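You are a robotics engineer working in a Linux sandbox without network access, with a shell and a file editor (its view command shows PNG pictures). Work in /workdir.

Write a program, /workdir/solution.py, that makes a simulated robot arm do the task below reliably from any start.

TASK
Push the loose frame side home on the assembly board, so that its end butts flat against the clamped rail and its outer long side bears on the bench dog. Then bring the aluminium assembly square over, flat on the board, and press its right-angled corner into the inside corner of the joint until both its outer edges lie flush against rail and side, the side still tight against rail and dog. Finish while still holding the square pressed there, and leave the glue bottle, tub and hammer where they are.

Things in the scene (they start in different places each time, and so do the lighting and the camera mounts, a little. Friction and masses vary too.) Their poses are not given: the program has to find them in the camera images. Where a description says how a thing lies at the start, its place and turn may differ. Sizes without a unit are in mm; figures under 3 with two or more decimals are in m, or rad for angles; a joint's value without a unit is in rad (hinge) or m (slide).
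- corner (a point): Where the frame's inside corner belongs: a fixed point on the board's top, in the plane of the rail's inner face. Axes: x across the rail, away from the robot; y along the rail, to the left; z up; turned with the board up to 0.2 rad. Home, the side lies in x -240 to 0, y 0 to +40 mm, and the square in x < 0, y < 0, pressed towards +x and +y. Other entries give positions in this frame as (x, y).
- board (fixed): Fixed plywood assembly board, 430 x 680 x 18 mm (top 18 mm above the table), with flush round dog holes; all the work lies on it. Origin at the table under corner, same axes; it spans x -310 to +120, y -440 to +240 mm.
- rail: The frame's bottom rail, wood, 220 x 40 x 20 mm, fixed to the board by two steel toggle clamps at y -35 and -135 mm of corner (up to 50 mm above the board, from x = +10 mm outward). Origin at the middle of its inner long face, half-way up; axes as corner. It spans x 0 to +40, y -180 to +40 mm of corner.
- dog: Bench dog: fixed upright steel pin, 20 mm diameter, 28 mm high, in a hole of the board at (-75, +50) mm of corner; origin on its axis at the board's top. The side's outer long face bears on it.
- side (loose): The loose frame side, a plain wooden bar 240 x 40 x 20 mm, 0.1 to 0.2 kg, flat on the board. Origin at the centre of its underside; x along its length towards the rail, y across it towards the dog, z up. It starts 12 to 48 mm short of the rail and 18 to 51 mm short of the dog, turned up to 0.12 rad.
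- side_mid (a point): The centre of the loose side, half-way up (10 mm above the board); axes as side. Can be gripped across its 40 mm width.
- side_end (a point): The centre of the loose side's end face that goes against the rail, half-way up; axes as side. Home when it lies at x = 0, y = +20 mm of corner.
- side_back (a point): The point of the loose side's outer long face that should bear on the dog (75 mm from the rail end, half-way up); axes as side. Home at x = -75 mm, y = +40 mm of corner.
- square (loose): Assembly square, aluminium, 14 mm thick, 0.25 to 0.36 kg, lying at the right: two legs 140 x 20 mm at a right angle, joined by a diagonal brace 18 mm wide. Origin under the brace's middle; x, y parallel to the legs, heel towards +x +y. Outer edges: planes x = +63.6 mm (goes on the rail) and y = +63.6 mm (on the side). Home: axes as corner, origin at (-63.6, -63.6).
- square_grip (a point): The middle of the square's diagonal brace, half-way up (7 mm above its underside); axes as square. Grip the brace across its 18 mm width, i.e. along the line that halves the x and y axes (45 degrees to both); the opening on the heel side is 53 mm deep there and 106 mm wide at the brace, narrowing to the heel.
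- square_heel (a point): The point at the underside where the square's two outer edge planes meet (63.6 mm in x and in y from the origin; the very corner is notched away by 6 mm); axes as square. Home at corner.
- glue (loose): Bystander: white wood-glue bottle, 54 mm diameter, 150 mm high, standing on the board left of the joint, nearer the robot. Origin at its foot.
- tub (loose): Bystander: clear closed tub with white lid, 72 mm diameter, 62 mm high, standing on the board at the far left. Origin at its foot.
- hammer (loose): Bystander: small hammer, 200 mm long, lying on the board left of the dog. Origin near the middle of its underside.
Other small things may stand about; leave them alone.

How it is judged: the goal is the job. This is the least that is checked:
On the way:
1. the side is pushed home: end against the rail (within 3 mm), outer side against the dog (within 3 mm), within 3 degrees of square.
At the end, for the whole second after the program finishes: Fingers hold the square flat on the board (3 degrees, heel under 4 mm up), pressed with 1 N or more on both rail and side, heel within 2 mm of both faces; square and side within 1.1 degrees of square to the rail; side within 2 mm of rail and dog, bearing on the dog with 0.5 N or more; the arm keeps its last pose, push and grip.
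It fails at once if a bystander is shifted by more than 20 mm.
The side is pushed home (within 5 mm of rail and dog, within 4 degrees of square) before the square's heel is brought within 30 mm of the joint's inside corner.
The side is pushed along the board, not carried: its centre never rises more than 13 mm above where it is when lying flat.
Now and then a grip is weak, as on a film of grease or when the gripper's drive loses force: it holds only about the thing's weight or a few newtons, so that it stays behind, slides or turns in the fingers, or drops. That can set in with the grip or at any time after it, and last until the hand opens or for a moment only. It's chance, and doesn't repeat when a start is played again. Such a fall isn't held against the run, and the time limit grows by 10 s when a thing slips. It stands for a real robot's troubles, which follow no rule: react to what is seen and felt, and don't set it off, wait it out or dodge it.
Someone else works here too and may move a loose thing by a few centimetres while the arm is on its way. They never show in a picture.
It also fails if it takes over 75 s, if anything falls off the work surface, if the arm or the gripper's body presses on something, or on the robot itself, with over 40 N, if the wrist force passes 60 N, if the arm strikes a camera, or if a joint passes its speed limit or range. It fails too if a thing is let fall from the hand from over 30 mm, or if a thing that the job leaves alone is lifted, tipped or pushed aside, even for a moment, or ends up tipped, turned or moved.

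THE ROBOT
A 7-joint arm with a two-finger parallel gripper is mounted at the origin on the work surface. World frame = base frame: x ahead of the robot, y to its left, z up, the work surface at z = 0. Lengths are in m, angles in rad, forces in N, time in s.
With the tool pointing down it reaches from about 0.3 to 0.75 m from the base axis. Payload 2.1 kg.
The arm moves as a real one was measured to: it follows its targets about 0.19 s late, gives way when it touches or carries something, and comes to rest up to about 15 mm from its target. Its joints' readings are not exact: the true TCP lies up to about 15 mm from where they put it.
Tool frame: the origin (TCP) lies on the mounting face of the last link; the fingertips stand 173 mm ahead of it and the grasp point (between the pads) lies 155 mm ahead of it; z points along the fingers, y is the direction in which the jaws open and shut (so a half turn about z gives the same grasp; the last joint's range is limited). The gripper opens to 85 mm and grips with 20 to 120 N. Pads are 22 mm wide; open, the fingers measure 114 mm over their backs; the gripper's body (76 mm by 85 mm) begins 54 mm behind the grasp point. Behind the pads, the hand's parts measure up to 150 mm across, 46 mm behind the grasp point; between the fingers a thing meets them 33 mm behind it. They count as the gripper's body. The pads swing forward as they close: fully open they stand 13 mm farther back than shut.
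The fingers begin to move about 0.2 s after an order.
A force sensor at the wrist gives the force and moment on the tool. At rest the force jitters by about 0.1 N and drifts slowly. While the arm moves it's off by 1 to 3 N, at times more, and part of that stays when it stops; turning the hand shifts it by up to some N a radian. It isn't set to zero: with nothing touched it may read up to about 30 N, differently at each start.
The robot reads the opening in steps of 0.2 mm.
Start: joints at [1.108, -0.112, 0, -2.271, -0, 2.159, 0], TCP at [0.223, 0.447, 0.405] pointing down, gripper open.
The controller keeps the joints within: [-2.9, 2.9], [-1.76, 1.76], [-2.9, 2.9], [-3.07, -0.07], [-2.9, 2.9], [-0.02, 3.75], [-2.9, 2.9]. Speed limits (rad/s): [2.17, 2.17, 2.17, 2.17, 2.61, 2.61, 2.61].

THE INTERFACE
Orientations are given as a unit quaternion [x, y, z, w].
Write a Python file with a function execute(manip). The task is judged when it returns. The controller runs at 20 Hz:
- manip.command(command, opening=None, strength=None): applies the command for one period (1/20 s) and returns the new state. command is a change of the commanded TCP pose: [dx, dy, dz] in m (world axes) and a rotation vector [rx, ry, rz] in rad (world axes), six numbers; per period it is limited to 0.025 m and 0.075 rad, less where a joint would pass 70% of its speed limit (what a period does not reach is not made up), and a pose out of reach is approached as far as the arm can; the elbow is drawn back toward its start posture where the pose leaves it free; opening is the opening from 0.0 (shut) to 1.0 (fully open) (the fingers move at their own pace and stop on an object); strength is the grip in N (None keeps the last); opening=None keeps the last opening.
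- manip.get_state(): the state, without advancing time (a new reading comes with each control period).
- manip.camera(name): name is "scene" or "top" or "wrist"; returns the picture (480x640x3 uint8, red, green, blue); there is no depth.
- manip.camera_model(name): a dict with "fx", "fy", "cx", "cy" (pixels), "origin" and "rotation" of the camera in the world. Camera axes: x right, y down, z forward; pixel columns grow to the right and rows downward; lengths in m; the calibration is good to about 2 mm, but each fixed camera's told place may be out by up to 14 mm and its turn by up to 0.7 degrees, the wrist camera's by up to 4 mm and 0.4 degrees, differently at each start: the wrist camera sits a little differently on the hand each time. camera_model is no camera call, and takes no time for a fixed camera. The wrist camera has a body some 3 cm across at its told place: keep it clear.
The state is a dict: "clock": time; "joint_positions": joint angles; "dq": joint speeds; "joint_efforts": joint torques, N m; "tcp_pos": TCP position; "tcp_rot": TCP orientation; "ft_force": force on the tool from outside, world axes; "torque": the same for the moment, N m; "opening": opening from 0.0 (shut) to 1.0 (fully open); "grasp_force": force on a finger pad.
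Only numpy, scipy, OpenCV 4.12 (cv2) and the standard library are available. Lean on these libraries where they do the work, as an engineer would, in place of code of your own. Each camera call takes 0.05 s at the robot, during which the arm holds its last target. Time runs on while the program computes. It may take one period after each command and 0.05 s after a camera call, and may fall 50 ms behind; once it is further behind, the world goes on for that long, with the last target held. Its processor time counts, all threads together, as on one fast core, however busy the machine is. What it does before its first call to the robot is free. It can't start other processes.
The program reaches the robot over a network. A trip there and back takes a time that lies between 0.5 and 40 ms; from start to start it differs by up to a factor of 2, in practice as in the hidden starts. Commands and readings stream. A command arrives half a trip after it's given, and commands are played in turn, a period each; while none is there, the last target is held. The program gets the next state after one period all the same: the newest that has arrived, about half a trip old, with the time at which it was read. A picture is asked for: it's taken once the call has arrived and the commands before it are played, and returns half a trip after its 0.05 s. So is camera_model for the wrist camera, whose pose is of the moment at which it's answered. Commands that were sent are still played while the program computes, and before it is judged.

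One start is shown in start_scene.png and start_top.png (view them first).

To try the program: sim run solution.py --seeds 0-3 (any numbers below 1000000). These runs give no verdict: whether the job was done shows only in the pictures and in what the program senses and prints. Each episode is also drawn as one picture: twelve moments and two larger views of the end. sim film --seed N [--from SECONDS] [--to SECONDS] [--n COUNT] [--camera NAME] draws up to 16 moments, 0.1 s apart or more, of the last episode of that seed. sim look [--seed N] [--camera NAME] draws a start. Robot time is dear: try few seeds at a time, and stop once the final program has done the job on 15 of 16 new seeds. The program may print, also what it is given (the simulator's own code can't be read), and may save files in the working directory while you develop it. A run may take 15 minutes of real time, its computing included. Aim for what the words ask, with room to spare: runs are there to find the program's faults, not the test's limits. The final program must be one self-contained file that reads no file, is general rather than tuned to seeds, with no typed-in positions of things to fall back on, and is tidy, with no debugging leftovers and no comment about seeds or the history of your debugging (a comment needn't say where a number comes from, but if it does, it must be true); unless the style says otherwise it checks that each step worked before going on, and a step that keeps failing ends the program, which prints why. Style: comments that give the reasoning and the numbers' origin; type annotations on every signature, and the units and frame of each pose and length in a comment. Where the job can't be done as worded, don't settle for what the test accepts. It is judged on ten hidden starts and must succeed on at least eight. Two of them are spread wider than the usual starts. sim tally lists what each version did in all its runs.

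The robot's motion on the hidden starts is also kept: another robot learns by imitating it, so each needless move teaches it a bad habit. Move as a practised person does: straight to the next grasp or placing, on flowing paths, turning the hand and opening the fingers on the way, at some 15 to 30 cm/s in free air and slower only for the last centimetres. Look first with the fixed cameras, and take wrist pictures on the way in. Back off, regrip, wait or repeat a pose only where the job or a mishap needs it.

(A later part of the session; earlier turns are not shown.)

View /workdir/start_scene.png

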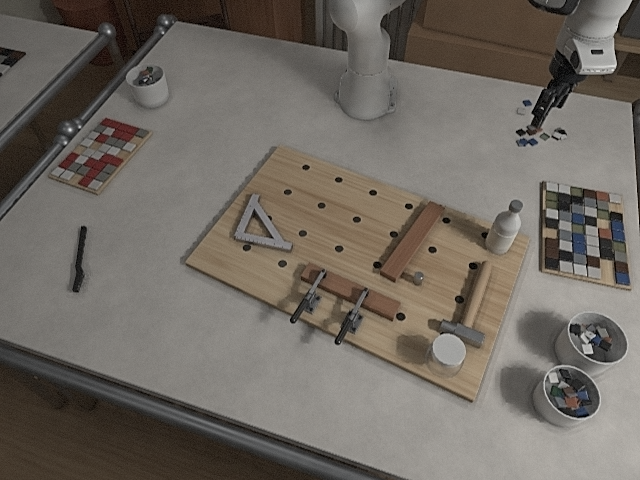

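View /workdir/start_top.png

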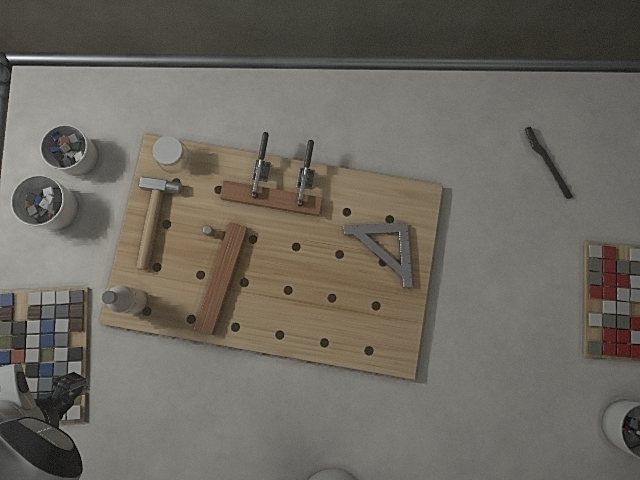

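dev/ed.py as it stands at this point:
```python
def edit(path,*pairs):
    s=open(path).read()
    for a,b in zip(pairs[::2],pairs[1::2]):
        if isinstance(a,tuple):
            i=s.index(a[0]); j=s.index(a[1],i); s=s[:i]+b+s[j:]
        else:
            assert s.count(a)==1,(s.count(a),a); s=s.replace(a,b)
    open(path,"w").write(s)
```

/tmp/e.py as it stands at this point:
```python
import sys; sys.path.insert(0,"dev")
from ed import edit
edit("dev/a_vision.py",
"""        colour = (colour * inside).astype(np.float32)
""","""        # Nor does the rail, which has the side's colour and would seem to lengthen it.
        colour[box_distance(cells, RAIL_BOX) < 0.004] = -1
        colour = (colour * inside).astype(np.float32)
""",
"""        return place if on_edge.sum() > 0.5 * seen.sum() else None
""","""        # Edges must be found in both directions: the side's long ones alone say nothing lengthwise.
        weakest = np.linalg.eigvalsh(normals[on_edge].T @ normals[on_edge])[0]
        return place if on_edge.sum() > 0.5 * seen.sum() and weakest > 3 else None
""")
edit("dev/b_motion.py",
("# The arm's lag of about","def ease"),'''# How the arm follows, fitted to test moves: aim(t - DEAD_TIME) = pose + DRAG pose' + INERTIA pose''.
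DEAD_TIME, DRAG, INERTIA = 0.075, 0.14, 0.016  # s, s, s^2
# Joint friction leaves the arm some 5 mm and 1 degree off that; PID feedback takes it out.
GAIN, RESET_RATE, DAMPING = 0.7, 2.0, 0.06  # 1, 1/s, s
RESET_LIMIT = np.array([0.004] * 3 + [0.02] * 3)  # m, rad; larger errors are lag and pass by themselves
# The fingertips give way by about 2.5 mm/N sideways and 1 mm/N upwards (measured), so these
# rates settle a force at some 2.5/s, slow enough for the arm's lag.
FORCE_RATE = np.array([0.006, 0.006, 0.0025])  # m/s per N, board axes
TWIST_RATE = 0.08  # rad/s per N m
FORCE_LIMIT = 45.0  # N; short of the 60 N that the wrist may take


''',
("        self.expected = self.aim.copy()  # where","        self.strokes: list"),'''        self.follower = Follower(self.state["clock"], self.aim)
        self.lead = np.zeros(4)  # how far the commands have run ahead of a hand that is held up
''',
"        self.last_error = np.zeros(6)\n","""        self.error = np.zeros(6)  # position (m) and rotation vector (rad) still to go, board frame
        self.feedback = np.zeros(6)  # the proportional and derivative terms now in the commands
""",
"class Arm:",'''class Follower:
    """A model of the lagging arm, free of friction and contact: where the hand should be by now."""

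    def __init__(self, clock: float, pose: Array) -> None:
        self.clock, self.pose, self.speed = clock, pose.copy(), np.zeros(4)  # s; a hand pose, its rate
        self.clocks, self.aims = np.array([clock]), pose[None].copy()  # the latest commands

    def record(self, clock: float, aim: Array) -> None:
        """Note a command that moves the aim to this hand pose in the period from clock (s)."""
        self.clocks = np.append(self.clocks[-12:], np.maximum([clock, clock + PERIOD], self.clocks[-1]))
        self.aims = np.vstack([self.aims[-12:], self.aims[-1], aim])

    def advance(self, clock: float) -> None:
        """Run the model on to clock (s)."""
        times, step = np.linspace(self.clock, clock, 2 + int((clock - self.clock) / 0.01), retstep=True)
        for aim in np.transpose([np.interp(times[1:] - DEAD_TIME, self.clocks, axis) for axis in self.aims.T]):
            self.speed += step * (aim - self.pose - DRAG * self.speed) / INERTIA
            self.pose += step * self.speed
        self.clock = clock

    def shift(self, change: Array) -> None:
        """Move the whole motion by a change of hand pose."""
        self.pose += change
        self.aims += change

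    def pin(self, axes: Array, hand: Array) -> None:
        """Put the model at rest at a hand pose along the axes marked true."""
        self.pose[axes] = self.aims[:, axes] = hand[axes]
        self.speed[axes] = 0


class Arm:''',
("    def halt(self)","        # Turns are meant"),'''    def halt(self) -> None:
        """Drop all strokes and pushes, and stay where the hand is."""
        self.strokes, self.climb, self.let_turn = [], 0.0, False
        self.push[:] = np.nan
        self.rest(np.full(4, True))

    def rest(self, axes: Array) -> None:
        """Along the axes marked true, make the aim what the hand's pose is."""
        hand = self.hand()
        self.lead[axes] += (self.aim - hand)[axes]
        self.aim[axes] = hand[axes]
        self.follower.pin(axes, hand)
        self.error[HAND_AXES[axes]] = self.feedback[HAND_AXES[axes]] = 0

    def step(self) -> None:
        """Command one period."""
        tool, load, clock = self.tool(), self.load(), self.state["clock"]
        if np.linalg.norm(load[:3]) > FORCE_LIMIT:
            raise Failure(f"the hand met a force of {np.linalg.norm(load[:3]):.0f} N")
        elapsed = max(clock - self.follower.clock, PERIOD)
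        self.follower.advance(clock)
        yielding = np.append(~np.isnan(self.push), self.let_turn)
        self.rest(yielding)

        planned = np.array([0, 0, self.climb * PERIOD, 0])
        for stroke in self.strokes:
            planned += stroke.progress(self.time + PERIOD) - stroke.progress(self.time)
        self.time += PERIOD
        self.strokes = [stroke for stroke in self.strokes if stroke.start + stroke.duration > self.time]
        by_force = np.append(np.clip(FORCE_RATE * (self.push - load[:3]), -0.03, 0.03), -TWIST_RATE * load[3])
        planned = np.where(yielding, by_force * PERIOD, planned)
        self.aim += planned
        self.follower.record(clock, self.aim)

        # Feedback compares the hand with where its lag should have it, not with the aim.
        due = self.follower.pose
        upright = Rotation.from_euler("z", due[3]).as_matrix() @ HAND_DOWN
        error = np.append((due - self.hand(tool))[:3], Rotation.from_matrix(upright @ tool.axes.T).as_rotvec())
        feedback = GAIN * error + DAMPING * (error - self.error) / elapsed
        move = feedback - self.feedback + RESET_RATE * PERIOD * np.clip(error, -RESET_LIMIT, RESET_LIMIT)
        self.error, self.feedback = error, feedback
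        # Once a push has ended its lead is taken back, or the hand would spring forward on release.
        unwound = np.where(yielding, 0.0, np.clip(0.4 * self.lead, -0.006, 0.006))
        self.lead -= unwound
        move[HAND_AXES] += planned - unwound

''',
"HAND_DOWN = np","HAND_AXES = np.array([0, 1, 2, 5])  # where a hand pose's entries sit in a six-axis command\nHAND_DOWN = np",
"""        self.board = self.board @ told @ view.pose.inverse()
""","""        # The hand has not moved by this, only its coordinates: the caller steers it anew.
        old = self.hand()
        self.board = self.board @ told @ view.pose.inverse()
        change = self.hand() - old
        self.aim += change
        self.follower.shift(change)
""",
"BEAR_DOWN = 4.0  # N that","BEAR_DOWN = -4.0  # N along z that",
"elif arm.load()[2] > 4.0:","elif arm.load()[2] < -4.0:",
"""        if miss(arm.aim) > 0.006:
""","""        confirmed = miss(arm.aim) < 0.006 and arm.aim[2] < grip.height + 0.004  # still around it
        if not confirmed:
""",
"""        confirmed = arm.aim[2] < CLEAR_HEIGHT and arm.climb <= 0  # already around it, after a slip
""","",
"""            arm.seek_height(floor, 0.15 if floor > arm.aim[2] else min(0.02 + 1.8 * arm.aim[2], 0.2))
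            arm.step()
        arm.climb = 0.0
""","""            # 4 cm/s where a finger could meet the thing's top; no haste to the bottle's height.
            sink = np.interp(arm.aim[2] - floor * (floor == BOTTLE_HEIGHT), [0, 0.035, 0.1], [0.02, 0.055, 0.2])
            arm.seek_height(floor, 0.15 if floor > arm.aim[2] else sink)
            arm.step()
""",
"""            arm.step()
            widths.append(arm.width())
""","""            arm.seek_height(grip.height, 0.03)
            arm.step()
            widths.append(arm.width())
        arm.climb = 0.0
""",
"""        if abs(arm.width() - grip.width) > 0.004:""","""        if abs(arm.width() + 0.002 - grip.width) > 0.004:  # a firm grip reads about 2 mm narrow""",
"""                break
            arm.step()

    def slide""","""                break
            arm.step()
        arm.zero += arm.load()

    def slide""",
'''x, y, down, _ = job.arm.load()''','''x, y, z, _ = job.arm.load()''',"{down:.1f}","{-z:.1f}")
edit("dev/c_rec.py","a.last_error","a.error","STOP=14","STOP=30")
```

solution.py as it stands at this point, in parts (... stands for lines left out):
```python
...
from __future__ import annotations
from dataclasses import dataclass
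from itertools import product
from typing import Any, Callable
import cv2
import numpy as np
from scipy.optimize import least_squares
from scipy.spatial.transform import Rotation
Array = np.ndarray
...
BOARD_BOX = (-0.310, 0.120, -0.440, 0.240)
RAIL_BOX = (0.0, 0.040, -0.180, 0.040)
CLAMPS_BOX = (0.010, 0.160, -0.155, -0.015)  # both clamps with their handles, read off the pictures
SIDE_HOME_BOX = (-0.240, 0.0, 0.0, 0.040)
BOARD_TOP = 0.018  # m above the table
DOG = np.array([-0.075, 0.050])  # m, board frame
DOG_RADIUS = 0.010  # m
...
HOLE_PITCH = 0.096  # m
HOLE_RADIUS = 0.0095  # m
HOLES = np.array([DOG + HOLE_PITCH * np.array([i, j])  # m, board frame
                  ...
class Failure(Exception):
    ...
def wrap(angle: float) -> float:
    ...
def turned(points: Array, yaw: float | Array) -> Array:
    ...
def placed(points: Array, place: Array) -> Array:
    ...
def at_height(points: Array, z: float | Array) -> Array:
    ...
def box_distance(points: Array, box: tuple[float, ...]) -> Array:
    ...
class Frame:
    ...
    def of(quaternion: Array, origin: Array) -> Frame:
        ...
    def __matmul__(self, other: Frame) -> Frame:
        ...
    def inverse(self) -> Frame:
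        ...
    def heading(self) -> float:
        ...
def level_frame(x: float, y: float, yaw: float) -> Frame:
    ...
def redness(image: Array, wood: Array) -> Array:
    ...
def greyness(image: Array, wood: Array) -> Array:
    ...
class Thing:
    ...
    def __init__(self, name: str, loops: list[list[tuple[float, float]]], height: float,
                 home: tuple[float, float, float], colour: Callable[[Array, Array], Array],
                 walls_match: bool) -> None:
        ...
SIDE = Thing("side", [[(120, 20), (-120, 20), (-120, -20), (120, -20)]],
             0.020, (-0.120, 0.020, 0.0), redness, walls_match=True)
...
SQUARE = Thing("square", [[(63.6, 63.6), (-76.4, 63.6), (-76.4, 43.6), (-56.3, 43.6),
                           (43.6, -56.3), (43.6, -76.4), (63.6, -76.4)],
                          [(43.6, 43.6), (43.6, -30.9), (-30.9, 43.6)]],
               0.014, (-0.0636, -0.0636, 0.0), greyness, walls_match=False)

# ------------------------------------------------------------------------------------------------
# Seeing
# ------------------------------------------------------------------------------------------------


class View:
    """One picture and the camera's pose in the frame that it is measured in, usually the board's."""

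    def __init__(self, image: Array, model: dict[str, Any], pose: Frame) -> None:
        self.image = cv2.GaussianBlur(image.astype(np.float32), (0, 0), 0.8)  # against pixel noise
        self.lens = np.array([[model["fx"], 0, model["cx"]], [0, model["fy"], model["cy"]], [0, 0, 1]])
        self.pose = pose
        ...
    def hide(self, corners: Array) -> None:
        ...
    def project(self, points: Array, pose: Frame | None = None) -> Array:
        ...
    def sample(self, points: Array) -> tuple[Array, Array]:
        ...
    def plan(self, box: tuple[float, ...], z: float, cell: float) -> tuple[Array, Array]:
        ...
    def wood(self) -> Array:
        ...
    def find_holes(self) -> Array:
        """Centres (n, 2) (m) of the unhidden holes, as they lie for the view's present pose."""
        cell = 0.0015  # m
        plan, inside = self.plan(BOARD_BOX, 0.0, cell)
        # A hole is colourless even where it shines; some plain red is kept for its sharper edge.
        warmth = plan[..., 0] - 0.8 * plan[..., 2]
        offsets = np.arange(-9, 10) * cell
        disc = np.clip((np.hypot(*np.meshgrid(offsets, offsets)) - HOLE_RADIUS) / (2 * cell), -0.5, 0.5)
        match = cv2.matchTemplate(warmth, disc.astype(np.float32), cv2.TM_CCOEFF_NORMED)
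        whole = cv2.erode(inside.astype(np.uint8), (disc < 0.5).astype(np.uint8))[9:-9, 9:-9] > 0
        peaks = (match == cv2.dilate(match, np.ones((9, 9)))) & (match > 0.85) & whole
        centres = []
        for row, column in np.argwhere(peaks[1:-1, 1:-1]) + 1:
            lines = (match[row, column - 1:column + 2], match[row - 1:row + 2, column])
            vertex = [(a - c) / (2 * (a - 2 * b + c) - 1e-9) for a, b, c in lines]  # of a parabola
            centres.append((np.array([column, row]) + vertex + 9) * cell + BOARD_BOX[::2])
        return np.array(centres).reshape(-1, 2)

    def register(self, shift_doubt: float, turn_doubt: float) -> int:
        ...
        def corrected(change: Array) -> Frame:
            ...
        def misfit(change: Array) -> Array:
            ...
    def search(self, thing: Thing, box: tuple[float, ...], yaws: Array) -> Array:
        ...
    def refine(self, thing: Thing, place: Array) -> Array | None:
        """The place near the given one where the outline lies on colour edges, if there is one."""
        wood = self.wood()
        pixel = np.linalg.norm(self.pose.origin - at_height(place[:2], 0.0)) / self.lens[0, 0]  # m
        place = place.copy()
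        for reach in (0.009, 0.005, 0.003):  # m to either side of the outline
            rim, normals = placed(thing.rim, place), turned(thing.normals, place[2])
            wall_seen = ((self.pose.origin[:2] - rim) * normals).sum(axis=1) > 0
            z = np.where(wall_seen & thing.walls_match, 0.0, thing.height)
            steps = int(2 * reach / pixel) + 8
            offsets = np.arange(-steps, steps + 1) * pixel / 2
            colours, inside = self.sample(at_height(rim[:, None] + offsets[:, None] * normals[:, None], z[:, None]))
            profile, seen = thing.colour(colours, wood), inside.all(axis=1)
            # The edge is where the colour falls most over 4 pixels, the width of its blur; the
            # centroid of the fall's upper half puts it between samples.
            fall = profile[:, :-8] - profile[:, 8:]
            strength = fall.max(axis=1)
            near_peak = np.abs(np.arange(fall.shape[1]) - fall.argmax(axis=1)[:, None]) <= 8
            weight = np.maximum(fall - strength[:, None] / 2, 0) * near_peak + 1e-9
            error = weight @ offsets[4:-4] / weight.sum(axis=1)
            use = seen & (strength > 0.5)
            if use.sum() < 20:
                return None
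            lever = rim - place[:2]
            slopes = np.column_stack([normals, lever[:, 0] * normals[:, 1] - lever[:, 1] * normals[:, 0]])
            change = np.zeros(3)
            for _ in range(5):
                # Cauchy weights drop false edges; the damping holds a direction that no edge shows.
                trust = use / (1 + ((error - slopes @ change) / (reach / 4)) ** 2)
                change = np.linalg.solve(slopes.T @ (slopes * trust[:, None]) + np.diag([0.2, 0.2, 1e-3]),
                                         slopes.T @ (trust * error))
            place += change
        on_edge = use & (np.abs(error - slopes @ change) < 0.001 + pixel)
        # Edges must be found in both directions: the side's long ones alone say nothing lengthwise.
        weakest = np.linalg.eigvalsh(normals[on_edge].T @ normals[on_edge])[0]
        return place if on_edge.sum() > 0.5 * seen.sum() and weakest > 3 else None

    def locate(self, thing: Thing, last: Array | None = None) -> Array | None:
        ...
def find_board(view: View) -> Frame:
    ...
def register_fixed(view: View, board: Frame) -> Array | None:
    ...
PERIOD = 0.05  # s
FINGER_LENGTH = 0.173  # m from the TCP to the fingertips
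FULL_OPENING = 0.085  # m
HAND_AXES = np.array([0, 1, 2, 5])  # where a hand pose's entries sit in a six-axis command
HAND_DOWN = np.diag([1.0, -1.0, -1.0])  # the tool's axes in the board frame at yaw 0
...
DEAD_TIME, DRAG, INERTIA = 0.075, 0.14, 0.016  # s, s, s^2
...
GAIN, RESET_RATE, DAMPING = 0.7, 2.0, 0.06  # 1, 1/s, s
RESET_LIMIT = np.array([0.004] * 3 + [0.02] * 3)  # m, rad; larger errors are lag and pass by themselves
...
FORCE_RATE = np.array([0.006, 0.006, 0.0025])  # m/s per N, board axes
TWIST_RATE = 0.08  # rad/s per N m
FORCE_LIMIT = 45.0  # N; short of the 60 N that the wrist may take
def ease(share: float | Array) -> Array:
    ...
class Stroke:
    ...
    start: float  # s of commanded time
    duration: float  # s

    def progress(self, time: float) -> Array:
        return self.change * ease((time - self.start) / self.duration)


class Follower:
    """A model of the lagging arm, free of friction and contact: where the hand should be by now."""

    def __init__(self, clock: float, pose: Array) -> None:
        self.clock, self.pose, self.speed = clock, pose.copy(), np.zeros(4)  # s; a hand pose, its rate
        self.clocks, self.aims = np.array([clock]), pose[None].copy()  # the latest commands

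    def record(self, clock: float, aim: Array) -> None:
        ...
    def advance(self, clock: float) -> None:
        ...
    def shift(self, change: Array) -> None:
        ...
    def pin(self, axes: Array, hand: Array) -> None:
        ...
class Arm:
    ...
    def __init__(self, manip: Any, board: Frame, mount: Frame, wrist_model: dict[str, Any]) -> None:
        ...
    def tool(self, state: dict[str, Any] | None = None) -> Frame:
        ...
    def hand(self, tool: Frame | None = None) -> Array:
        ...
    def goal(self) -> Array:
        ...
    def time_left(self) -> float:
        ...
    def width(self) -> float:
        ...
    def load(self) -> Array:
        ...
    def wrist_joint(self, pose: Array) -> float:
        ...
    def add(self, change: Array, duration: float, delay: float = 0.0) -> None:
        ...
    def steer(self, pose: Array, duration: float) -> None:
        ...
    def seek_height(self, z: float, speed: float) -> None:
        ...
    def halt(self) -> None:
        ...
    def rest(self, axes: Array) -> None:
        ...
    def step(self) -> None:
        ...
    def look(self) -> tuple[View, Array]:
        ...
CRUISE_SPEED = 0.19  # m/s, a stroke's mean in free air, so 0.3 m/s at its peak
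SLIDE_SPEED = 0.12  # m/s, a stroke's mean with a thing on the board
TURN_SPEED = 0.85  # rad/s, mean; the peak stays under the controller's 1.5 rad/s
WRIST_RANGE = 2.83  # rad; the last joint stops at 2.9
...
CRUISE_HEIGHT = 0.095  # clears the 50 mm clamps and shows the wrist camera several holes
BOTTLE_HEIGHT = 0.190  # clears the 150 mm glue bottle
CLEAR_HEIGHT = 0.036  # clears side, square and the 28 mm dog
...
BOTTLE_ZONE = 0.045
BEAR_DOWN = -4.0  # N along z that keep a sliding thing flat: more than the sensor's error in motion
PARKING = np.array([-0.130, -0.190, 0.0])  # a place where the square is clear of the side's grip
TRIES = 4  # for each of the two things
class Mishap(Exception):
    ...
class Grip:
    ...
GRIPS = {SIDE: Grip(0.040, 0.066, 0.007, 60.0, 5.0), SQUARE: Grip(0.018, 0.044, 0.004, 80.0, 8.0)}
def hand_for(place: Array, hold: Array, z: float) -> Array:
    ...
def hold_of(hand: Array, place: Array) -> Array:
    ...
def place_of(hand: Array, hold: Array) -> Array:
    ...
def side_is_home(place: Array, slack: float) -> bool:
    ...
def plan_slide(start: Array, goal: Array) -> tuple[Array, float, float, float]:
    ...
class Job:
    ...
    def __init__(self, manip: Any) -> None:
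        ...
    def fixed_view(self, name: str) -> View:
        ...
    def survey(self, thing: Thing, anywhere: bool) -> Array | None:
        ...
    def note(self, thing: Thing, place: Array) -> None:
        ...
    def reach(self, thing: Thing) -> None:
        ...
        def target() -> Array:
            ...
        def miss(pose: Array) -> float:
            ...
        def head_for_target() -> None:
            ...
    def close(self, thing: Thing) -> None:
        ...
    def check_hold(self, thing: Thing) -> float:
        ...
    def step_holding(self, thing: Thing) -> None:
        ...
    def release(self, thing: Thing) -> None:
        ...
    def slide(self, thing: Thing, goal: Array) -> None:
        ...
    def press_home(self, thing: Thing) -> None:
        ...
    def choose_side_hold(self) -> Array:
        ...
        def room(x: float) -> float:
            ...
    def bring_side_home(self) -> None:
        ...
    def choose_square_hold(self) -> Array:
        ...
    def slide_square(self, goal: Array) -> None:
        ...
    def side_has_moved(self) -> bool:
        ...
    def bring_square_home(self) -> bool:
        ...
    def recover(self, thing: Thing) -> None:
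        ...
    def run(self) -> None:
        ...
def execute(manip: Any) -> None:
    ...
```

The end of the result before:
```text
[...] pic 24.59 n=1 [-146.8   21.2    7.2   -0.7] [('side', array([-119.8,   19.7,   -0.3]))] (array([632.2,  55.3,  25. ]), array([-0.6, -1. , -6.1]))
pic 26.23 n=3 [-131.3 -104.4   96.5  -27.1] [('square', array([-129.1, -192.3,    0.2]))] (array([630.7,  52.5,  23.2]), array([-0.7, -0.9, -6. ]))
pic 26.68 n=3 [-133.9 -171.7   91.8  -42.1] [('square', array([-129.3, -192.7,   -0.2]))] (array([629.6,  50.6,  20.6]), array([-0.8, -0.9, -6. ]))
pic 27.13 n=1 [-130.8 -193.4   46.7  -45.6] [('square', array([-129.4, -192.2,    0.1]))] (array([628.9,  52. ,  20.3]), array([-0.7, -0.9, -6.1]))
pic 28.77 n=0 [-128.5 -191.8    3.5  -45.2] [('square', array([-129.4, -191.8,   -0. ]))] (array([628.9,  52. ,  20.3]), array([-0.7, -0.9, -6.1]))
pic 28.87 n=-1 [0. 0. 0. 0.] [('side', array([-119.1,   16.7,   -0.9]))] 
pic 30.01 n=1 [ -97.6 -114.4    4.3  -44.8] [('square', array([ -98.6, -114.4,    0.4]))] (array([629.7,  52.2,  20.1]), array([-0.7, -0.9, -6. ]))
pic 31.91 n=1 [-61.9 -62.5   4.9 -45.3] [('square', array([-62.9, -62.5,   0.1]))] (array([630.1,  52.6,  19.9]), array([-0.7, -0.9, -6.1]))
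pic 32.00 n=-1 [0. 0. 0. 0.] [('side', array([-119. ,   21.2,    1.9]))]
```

```bash
cd /workdir; cat > /tmp/e.py <<'E'
import sys; sys.path.insert(0,"dev")
from ed import edit
edit("dev/a_vision.py",
("            # The edge is where the colour falls","            if use.sum() < 20"),"""            error, strength = falling_edges(thing.colour(colours, wood), offsets)
            seen = inside.all(axis=1)
            use = seen & (strength > 0.5)
""",
"            profile, seen = thing.colour(colours, wood), inside.all(axis=1)\n","",
"class View:",'''def falling_edges(profiles: Array, offsets: Array) -> tuple[Array, Array]:
    """Where (m) and by how much each row of profiles falls most; offsets lie half a pixel apart."""
    fall = profiles[:, :-8] - profiles[:, 8:]  # over 4 pixels, the width of an edge's blur
    strength = fall.max(axis=1)
    # The centroid of the peak's upper half puts the edge between samples.
    near_peak = np.abs(np.arange(fall.shape[1]) - fall.argmax(axis=1)[:, None]) <= 8
    weight = np.maximum(fall - strength[:, None] / 2, 0) * near_peak + 1e-9
    return weight @ offsets[4:-4] / weight.sum(axis=1), strength


class View:''')
edit("dev/b_motion.py","class Follower:",'''def mount_by_fingers(view: View, width: float) -> Array | None:
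    """The wrist camera's true origin (m, tool frame), from where the open pads' tips show.

    The view's pose is the told one in the tool frame; width (m) is the opening. Each of three pad
    edges fixes a plane that the camera lies in. None if they do not stand out against wood.
    """
    # The pads swing on links, 13 mm back at full opening; a parabola is close to that arc.
    tip = FINGER_LENGTH - 0.013 * width * (width - 0.016) / (FULL_OPENING * (FULL_OPENING - 0.016))
    inner = np.linspace(-0.006, 0.006, 8)
    across = np.outer([-1, 1], width / 2 + np.linspace(0.002, 0.005, 4)).ravel()
    # Points on the edge, its direction, and the way off the pad: each inner edge, then the near ones.
    edges = [(np.column_stack([inner, np.full(8, side * width / 2)]), [1, 0, 0], [0, -side, 0]) for side in (1, -1)]
    edges.append((np.column_stack([np.full(8, -0.011), across]), [0, 1, 0], [-1, 0, 0]))
    offsets = np.arange(-0.008, 0.008, 0.00017)  # m; half a pixel at the fingertips
    told = view.pose.origin
    for _ in range(3):
        planes, distances, spread = [], [], 0.0
        for points, along, outward in edges:
            points = at_height(points, tip)
            colours, _ = view.sample(points[:, None] + np.outer(offsets, outward))
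            found, strength = falling_edges(colours[..., 2] - colours[..., 0], offsets)  # grey to warm
            plane = np.cross(along, points[0] - view.pose.origin)
            planes.append(plane)
            distances.append(-np.median(found) * (plane @ outward))
            spread = max(spread, np.ptp(found) if strength.min() > 8 else np.inf)
        view.pose = Frame(view.pose.axes, view.pose.origin + np.linalg.solve(planes, distances))
    plausible = spread < 0.001 and np.abs(view.pose.origin - told).max() < 0.007
    return view.pose.origin if plausible else None


class Follower:''')
E
python3 /tmp/e.py; cat dev/a_vision.py dev/b_motion.py > solution.py; cat > dev/mt.py <<'E'
import sys,pickle; sys.path.insert(0,".")
from solution import *
np.set_printoptions(precision=1,suppress=True,linewidth=220)
for n in sys.argv[1:]:
    L,P,tail,end=pickle.load(open(f"data/r{n}.pkl","rb")); print(n)
    for p in P:
        if p["n"]<0 or p["after"]["grasp_force"]>0: continue
        m=Frame(*p["mount"]); v=View(p["im"],dict(fx=p["lens"][0,0],fy=p["lens"][1,1],cx=p["lens"][0,2],cy=p["lens"][1,2]),m)
        v.image=p["im"].astype("f4"); w=p["after"]["opening"]*.085
        r=mount_by_fingers(v,w); print("  %.1f"%(w*1e3),r is not None,(v.pose.origin-m.origin)*1e3)
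E
python3 dev/mt.py 91960 s4 s5 s6 s7
cat > dev/hq.py <<'E'
import sys,pickle,re; sys.path.insert(0,".")
src=open("solution.py").read().replace("            centres.append(","            Q.append(match[row,column]); centres.append(").replace("match > 0.85","match > 0.7")
Q=[]; exec(src)
R=[]
for n in sys.argv[1:]:
    L,P,tail,end=pickle.load(open(f"data/r{n}.pkl","rb"))
    for p in P:
        if "pose" not in p or 0<=p["n"]<3: continue
        v=View(p["im"],dict(fx=p["lens"][0,0],fy=p["lens"][1,1],cx=p["lens"][0,2],cy=p["lens"][1,2]),Frame(*p["pose"])); v.image=p["im"].astype("f4"); v.clear=p["clear"].astype("f4")
        Q.clear(); f=v.find_holes()
        if len(f): R+=[(p["n"]>=0,q,d) for q,d in zip(Q,np.linalg.norm(f[:,None]-HOLES,axis=-1).min(1)*1e3)]
R=np.array(R)
for w in (0,1):
  for a,b in ((.7,.8),(.8,.85),(.85,.88),(.88,.91),(.91,.94),(.94,.97),(.97,1)):
    d=R[(R[:,0]==w)&(R[:,1]>a)&(R[:,1]<=b),2]
    if len(d): print(w,a,len(d),np.percentile(d,[50,90,100]).round(2))
E
python3 dev/hq.py 91960 s4 s5 s6 s7
```

```text
91960
  66.0 True [-0.2  0.5  1.3]
  66.0 True [-0.4  0.4  1.3]
  66.0 False [-0.3  0.4  1.6]
  44.1 False [ 2.4 -2.  10.8]
  44.1 False [-20.2   9.  -31.1]
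  44.1 False [-0.3  0.5  1. ]
s4
  66.0 True [ 0.3  0.4 -3.5]
  66.0 True [-0.1  0.4 -3.7]
  66.0 False [-0.4  0.4 -3.7]
  44.1 False [-0.1  0.5 -3.9]
  44.1 False [-17.2   9.  -38. ]
  44.1 True [-0.2  0.5 -4.1]
s5
  66.0 True [ 2.2  1.4 -2.1]
  66.0 False [ 1.9  1.4 -2.4]
  66.0 False [ 2.2  1.5 -1.9]
  44.1 False [ 2.4  1.2 -1.4]
  44.1 False [15.  -7.5 34.1]
  44.1 True [ 2.4  1.3 -1.8]
s6
  66.0 True [-0.6  1.6  2.5]
  66.0 False [-4.4  4.  -4.3]
  66.0 True [-0.9  1.6  2.3]
  44.1 True [-0.6  1.6  2.6]
  44.1 False [-11.9   6.5 -15.8]
  44.1 False [-0.9  1.5  1.8]
s7
  66.0 False [-0.3 -0.8  0.9]
  66.0 True [-0.6 -0.7  0.7]
  66.0 False [-0.7 -0.8  0.9]
  44.1 False [-15.8   5.7 -24.8]
  44.1 False [ -9.2   3.5 -15.9]
  44.1 False [-0.7 -0.7  0.1]
  66.0 False [-0.7 -0.7  0.6]
  66.0 False [-0.7 -0.7  0.7]
  66.0 True [-0.6 -0.7  0.8]
  66.0 False [-0.9 -0.7  0.6]
  44.1 False [-0.7 -0.6  0.7]
  44.1 False [ 2.4 -0.3  6.1]
  44.1 True [-0.5 -0.7  0.8]
0 0.7 80 [37.61 83.31 94.43]
0 0.8 33 [ 2.67 49.56 92.55]
0 0.85 16 [ 1.34  2.21 59.53]
0 0.88 13 [0.95 1.54 1.84]
0 0.91 75 [0.51 1.14 1.32]
0 0.94 134 [0.23 0.64 1.07]
1 0.7 5 [ 2.39 47.6  48.7 ]
1 0.8 8 [0.67 1.25 2.06]
1 0.85 3 [0.25 1.74 2.11]
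1 0.88 2 [0.29 0.31 0.31]
1 0.91 7 [0.26 0.42 0.59]
1 0.94 8 [0.19 0.54 0.91]
1 0.97 85 [0.1  0.22 0.59]
```

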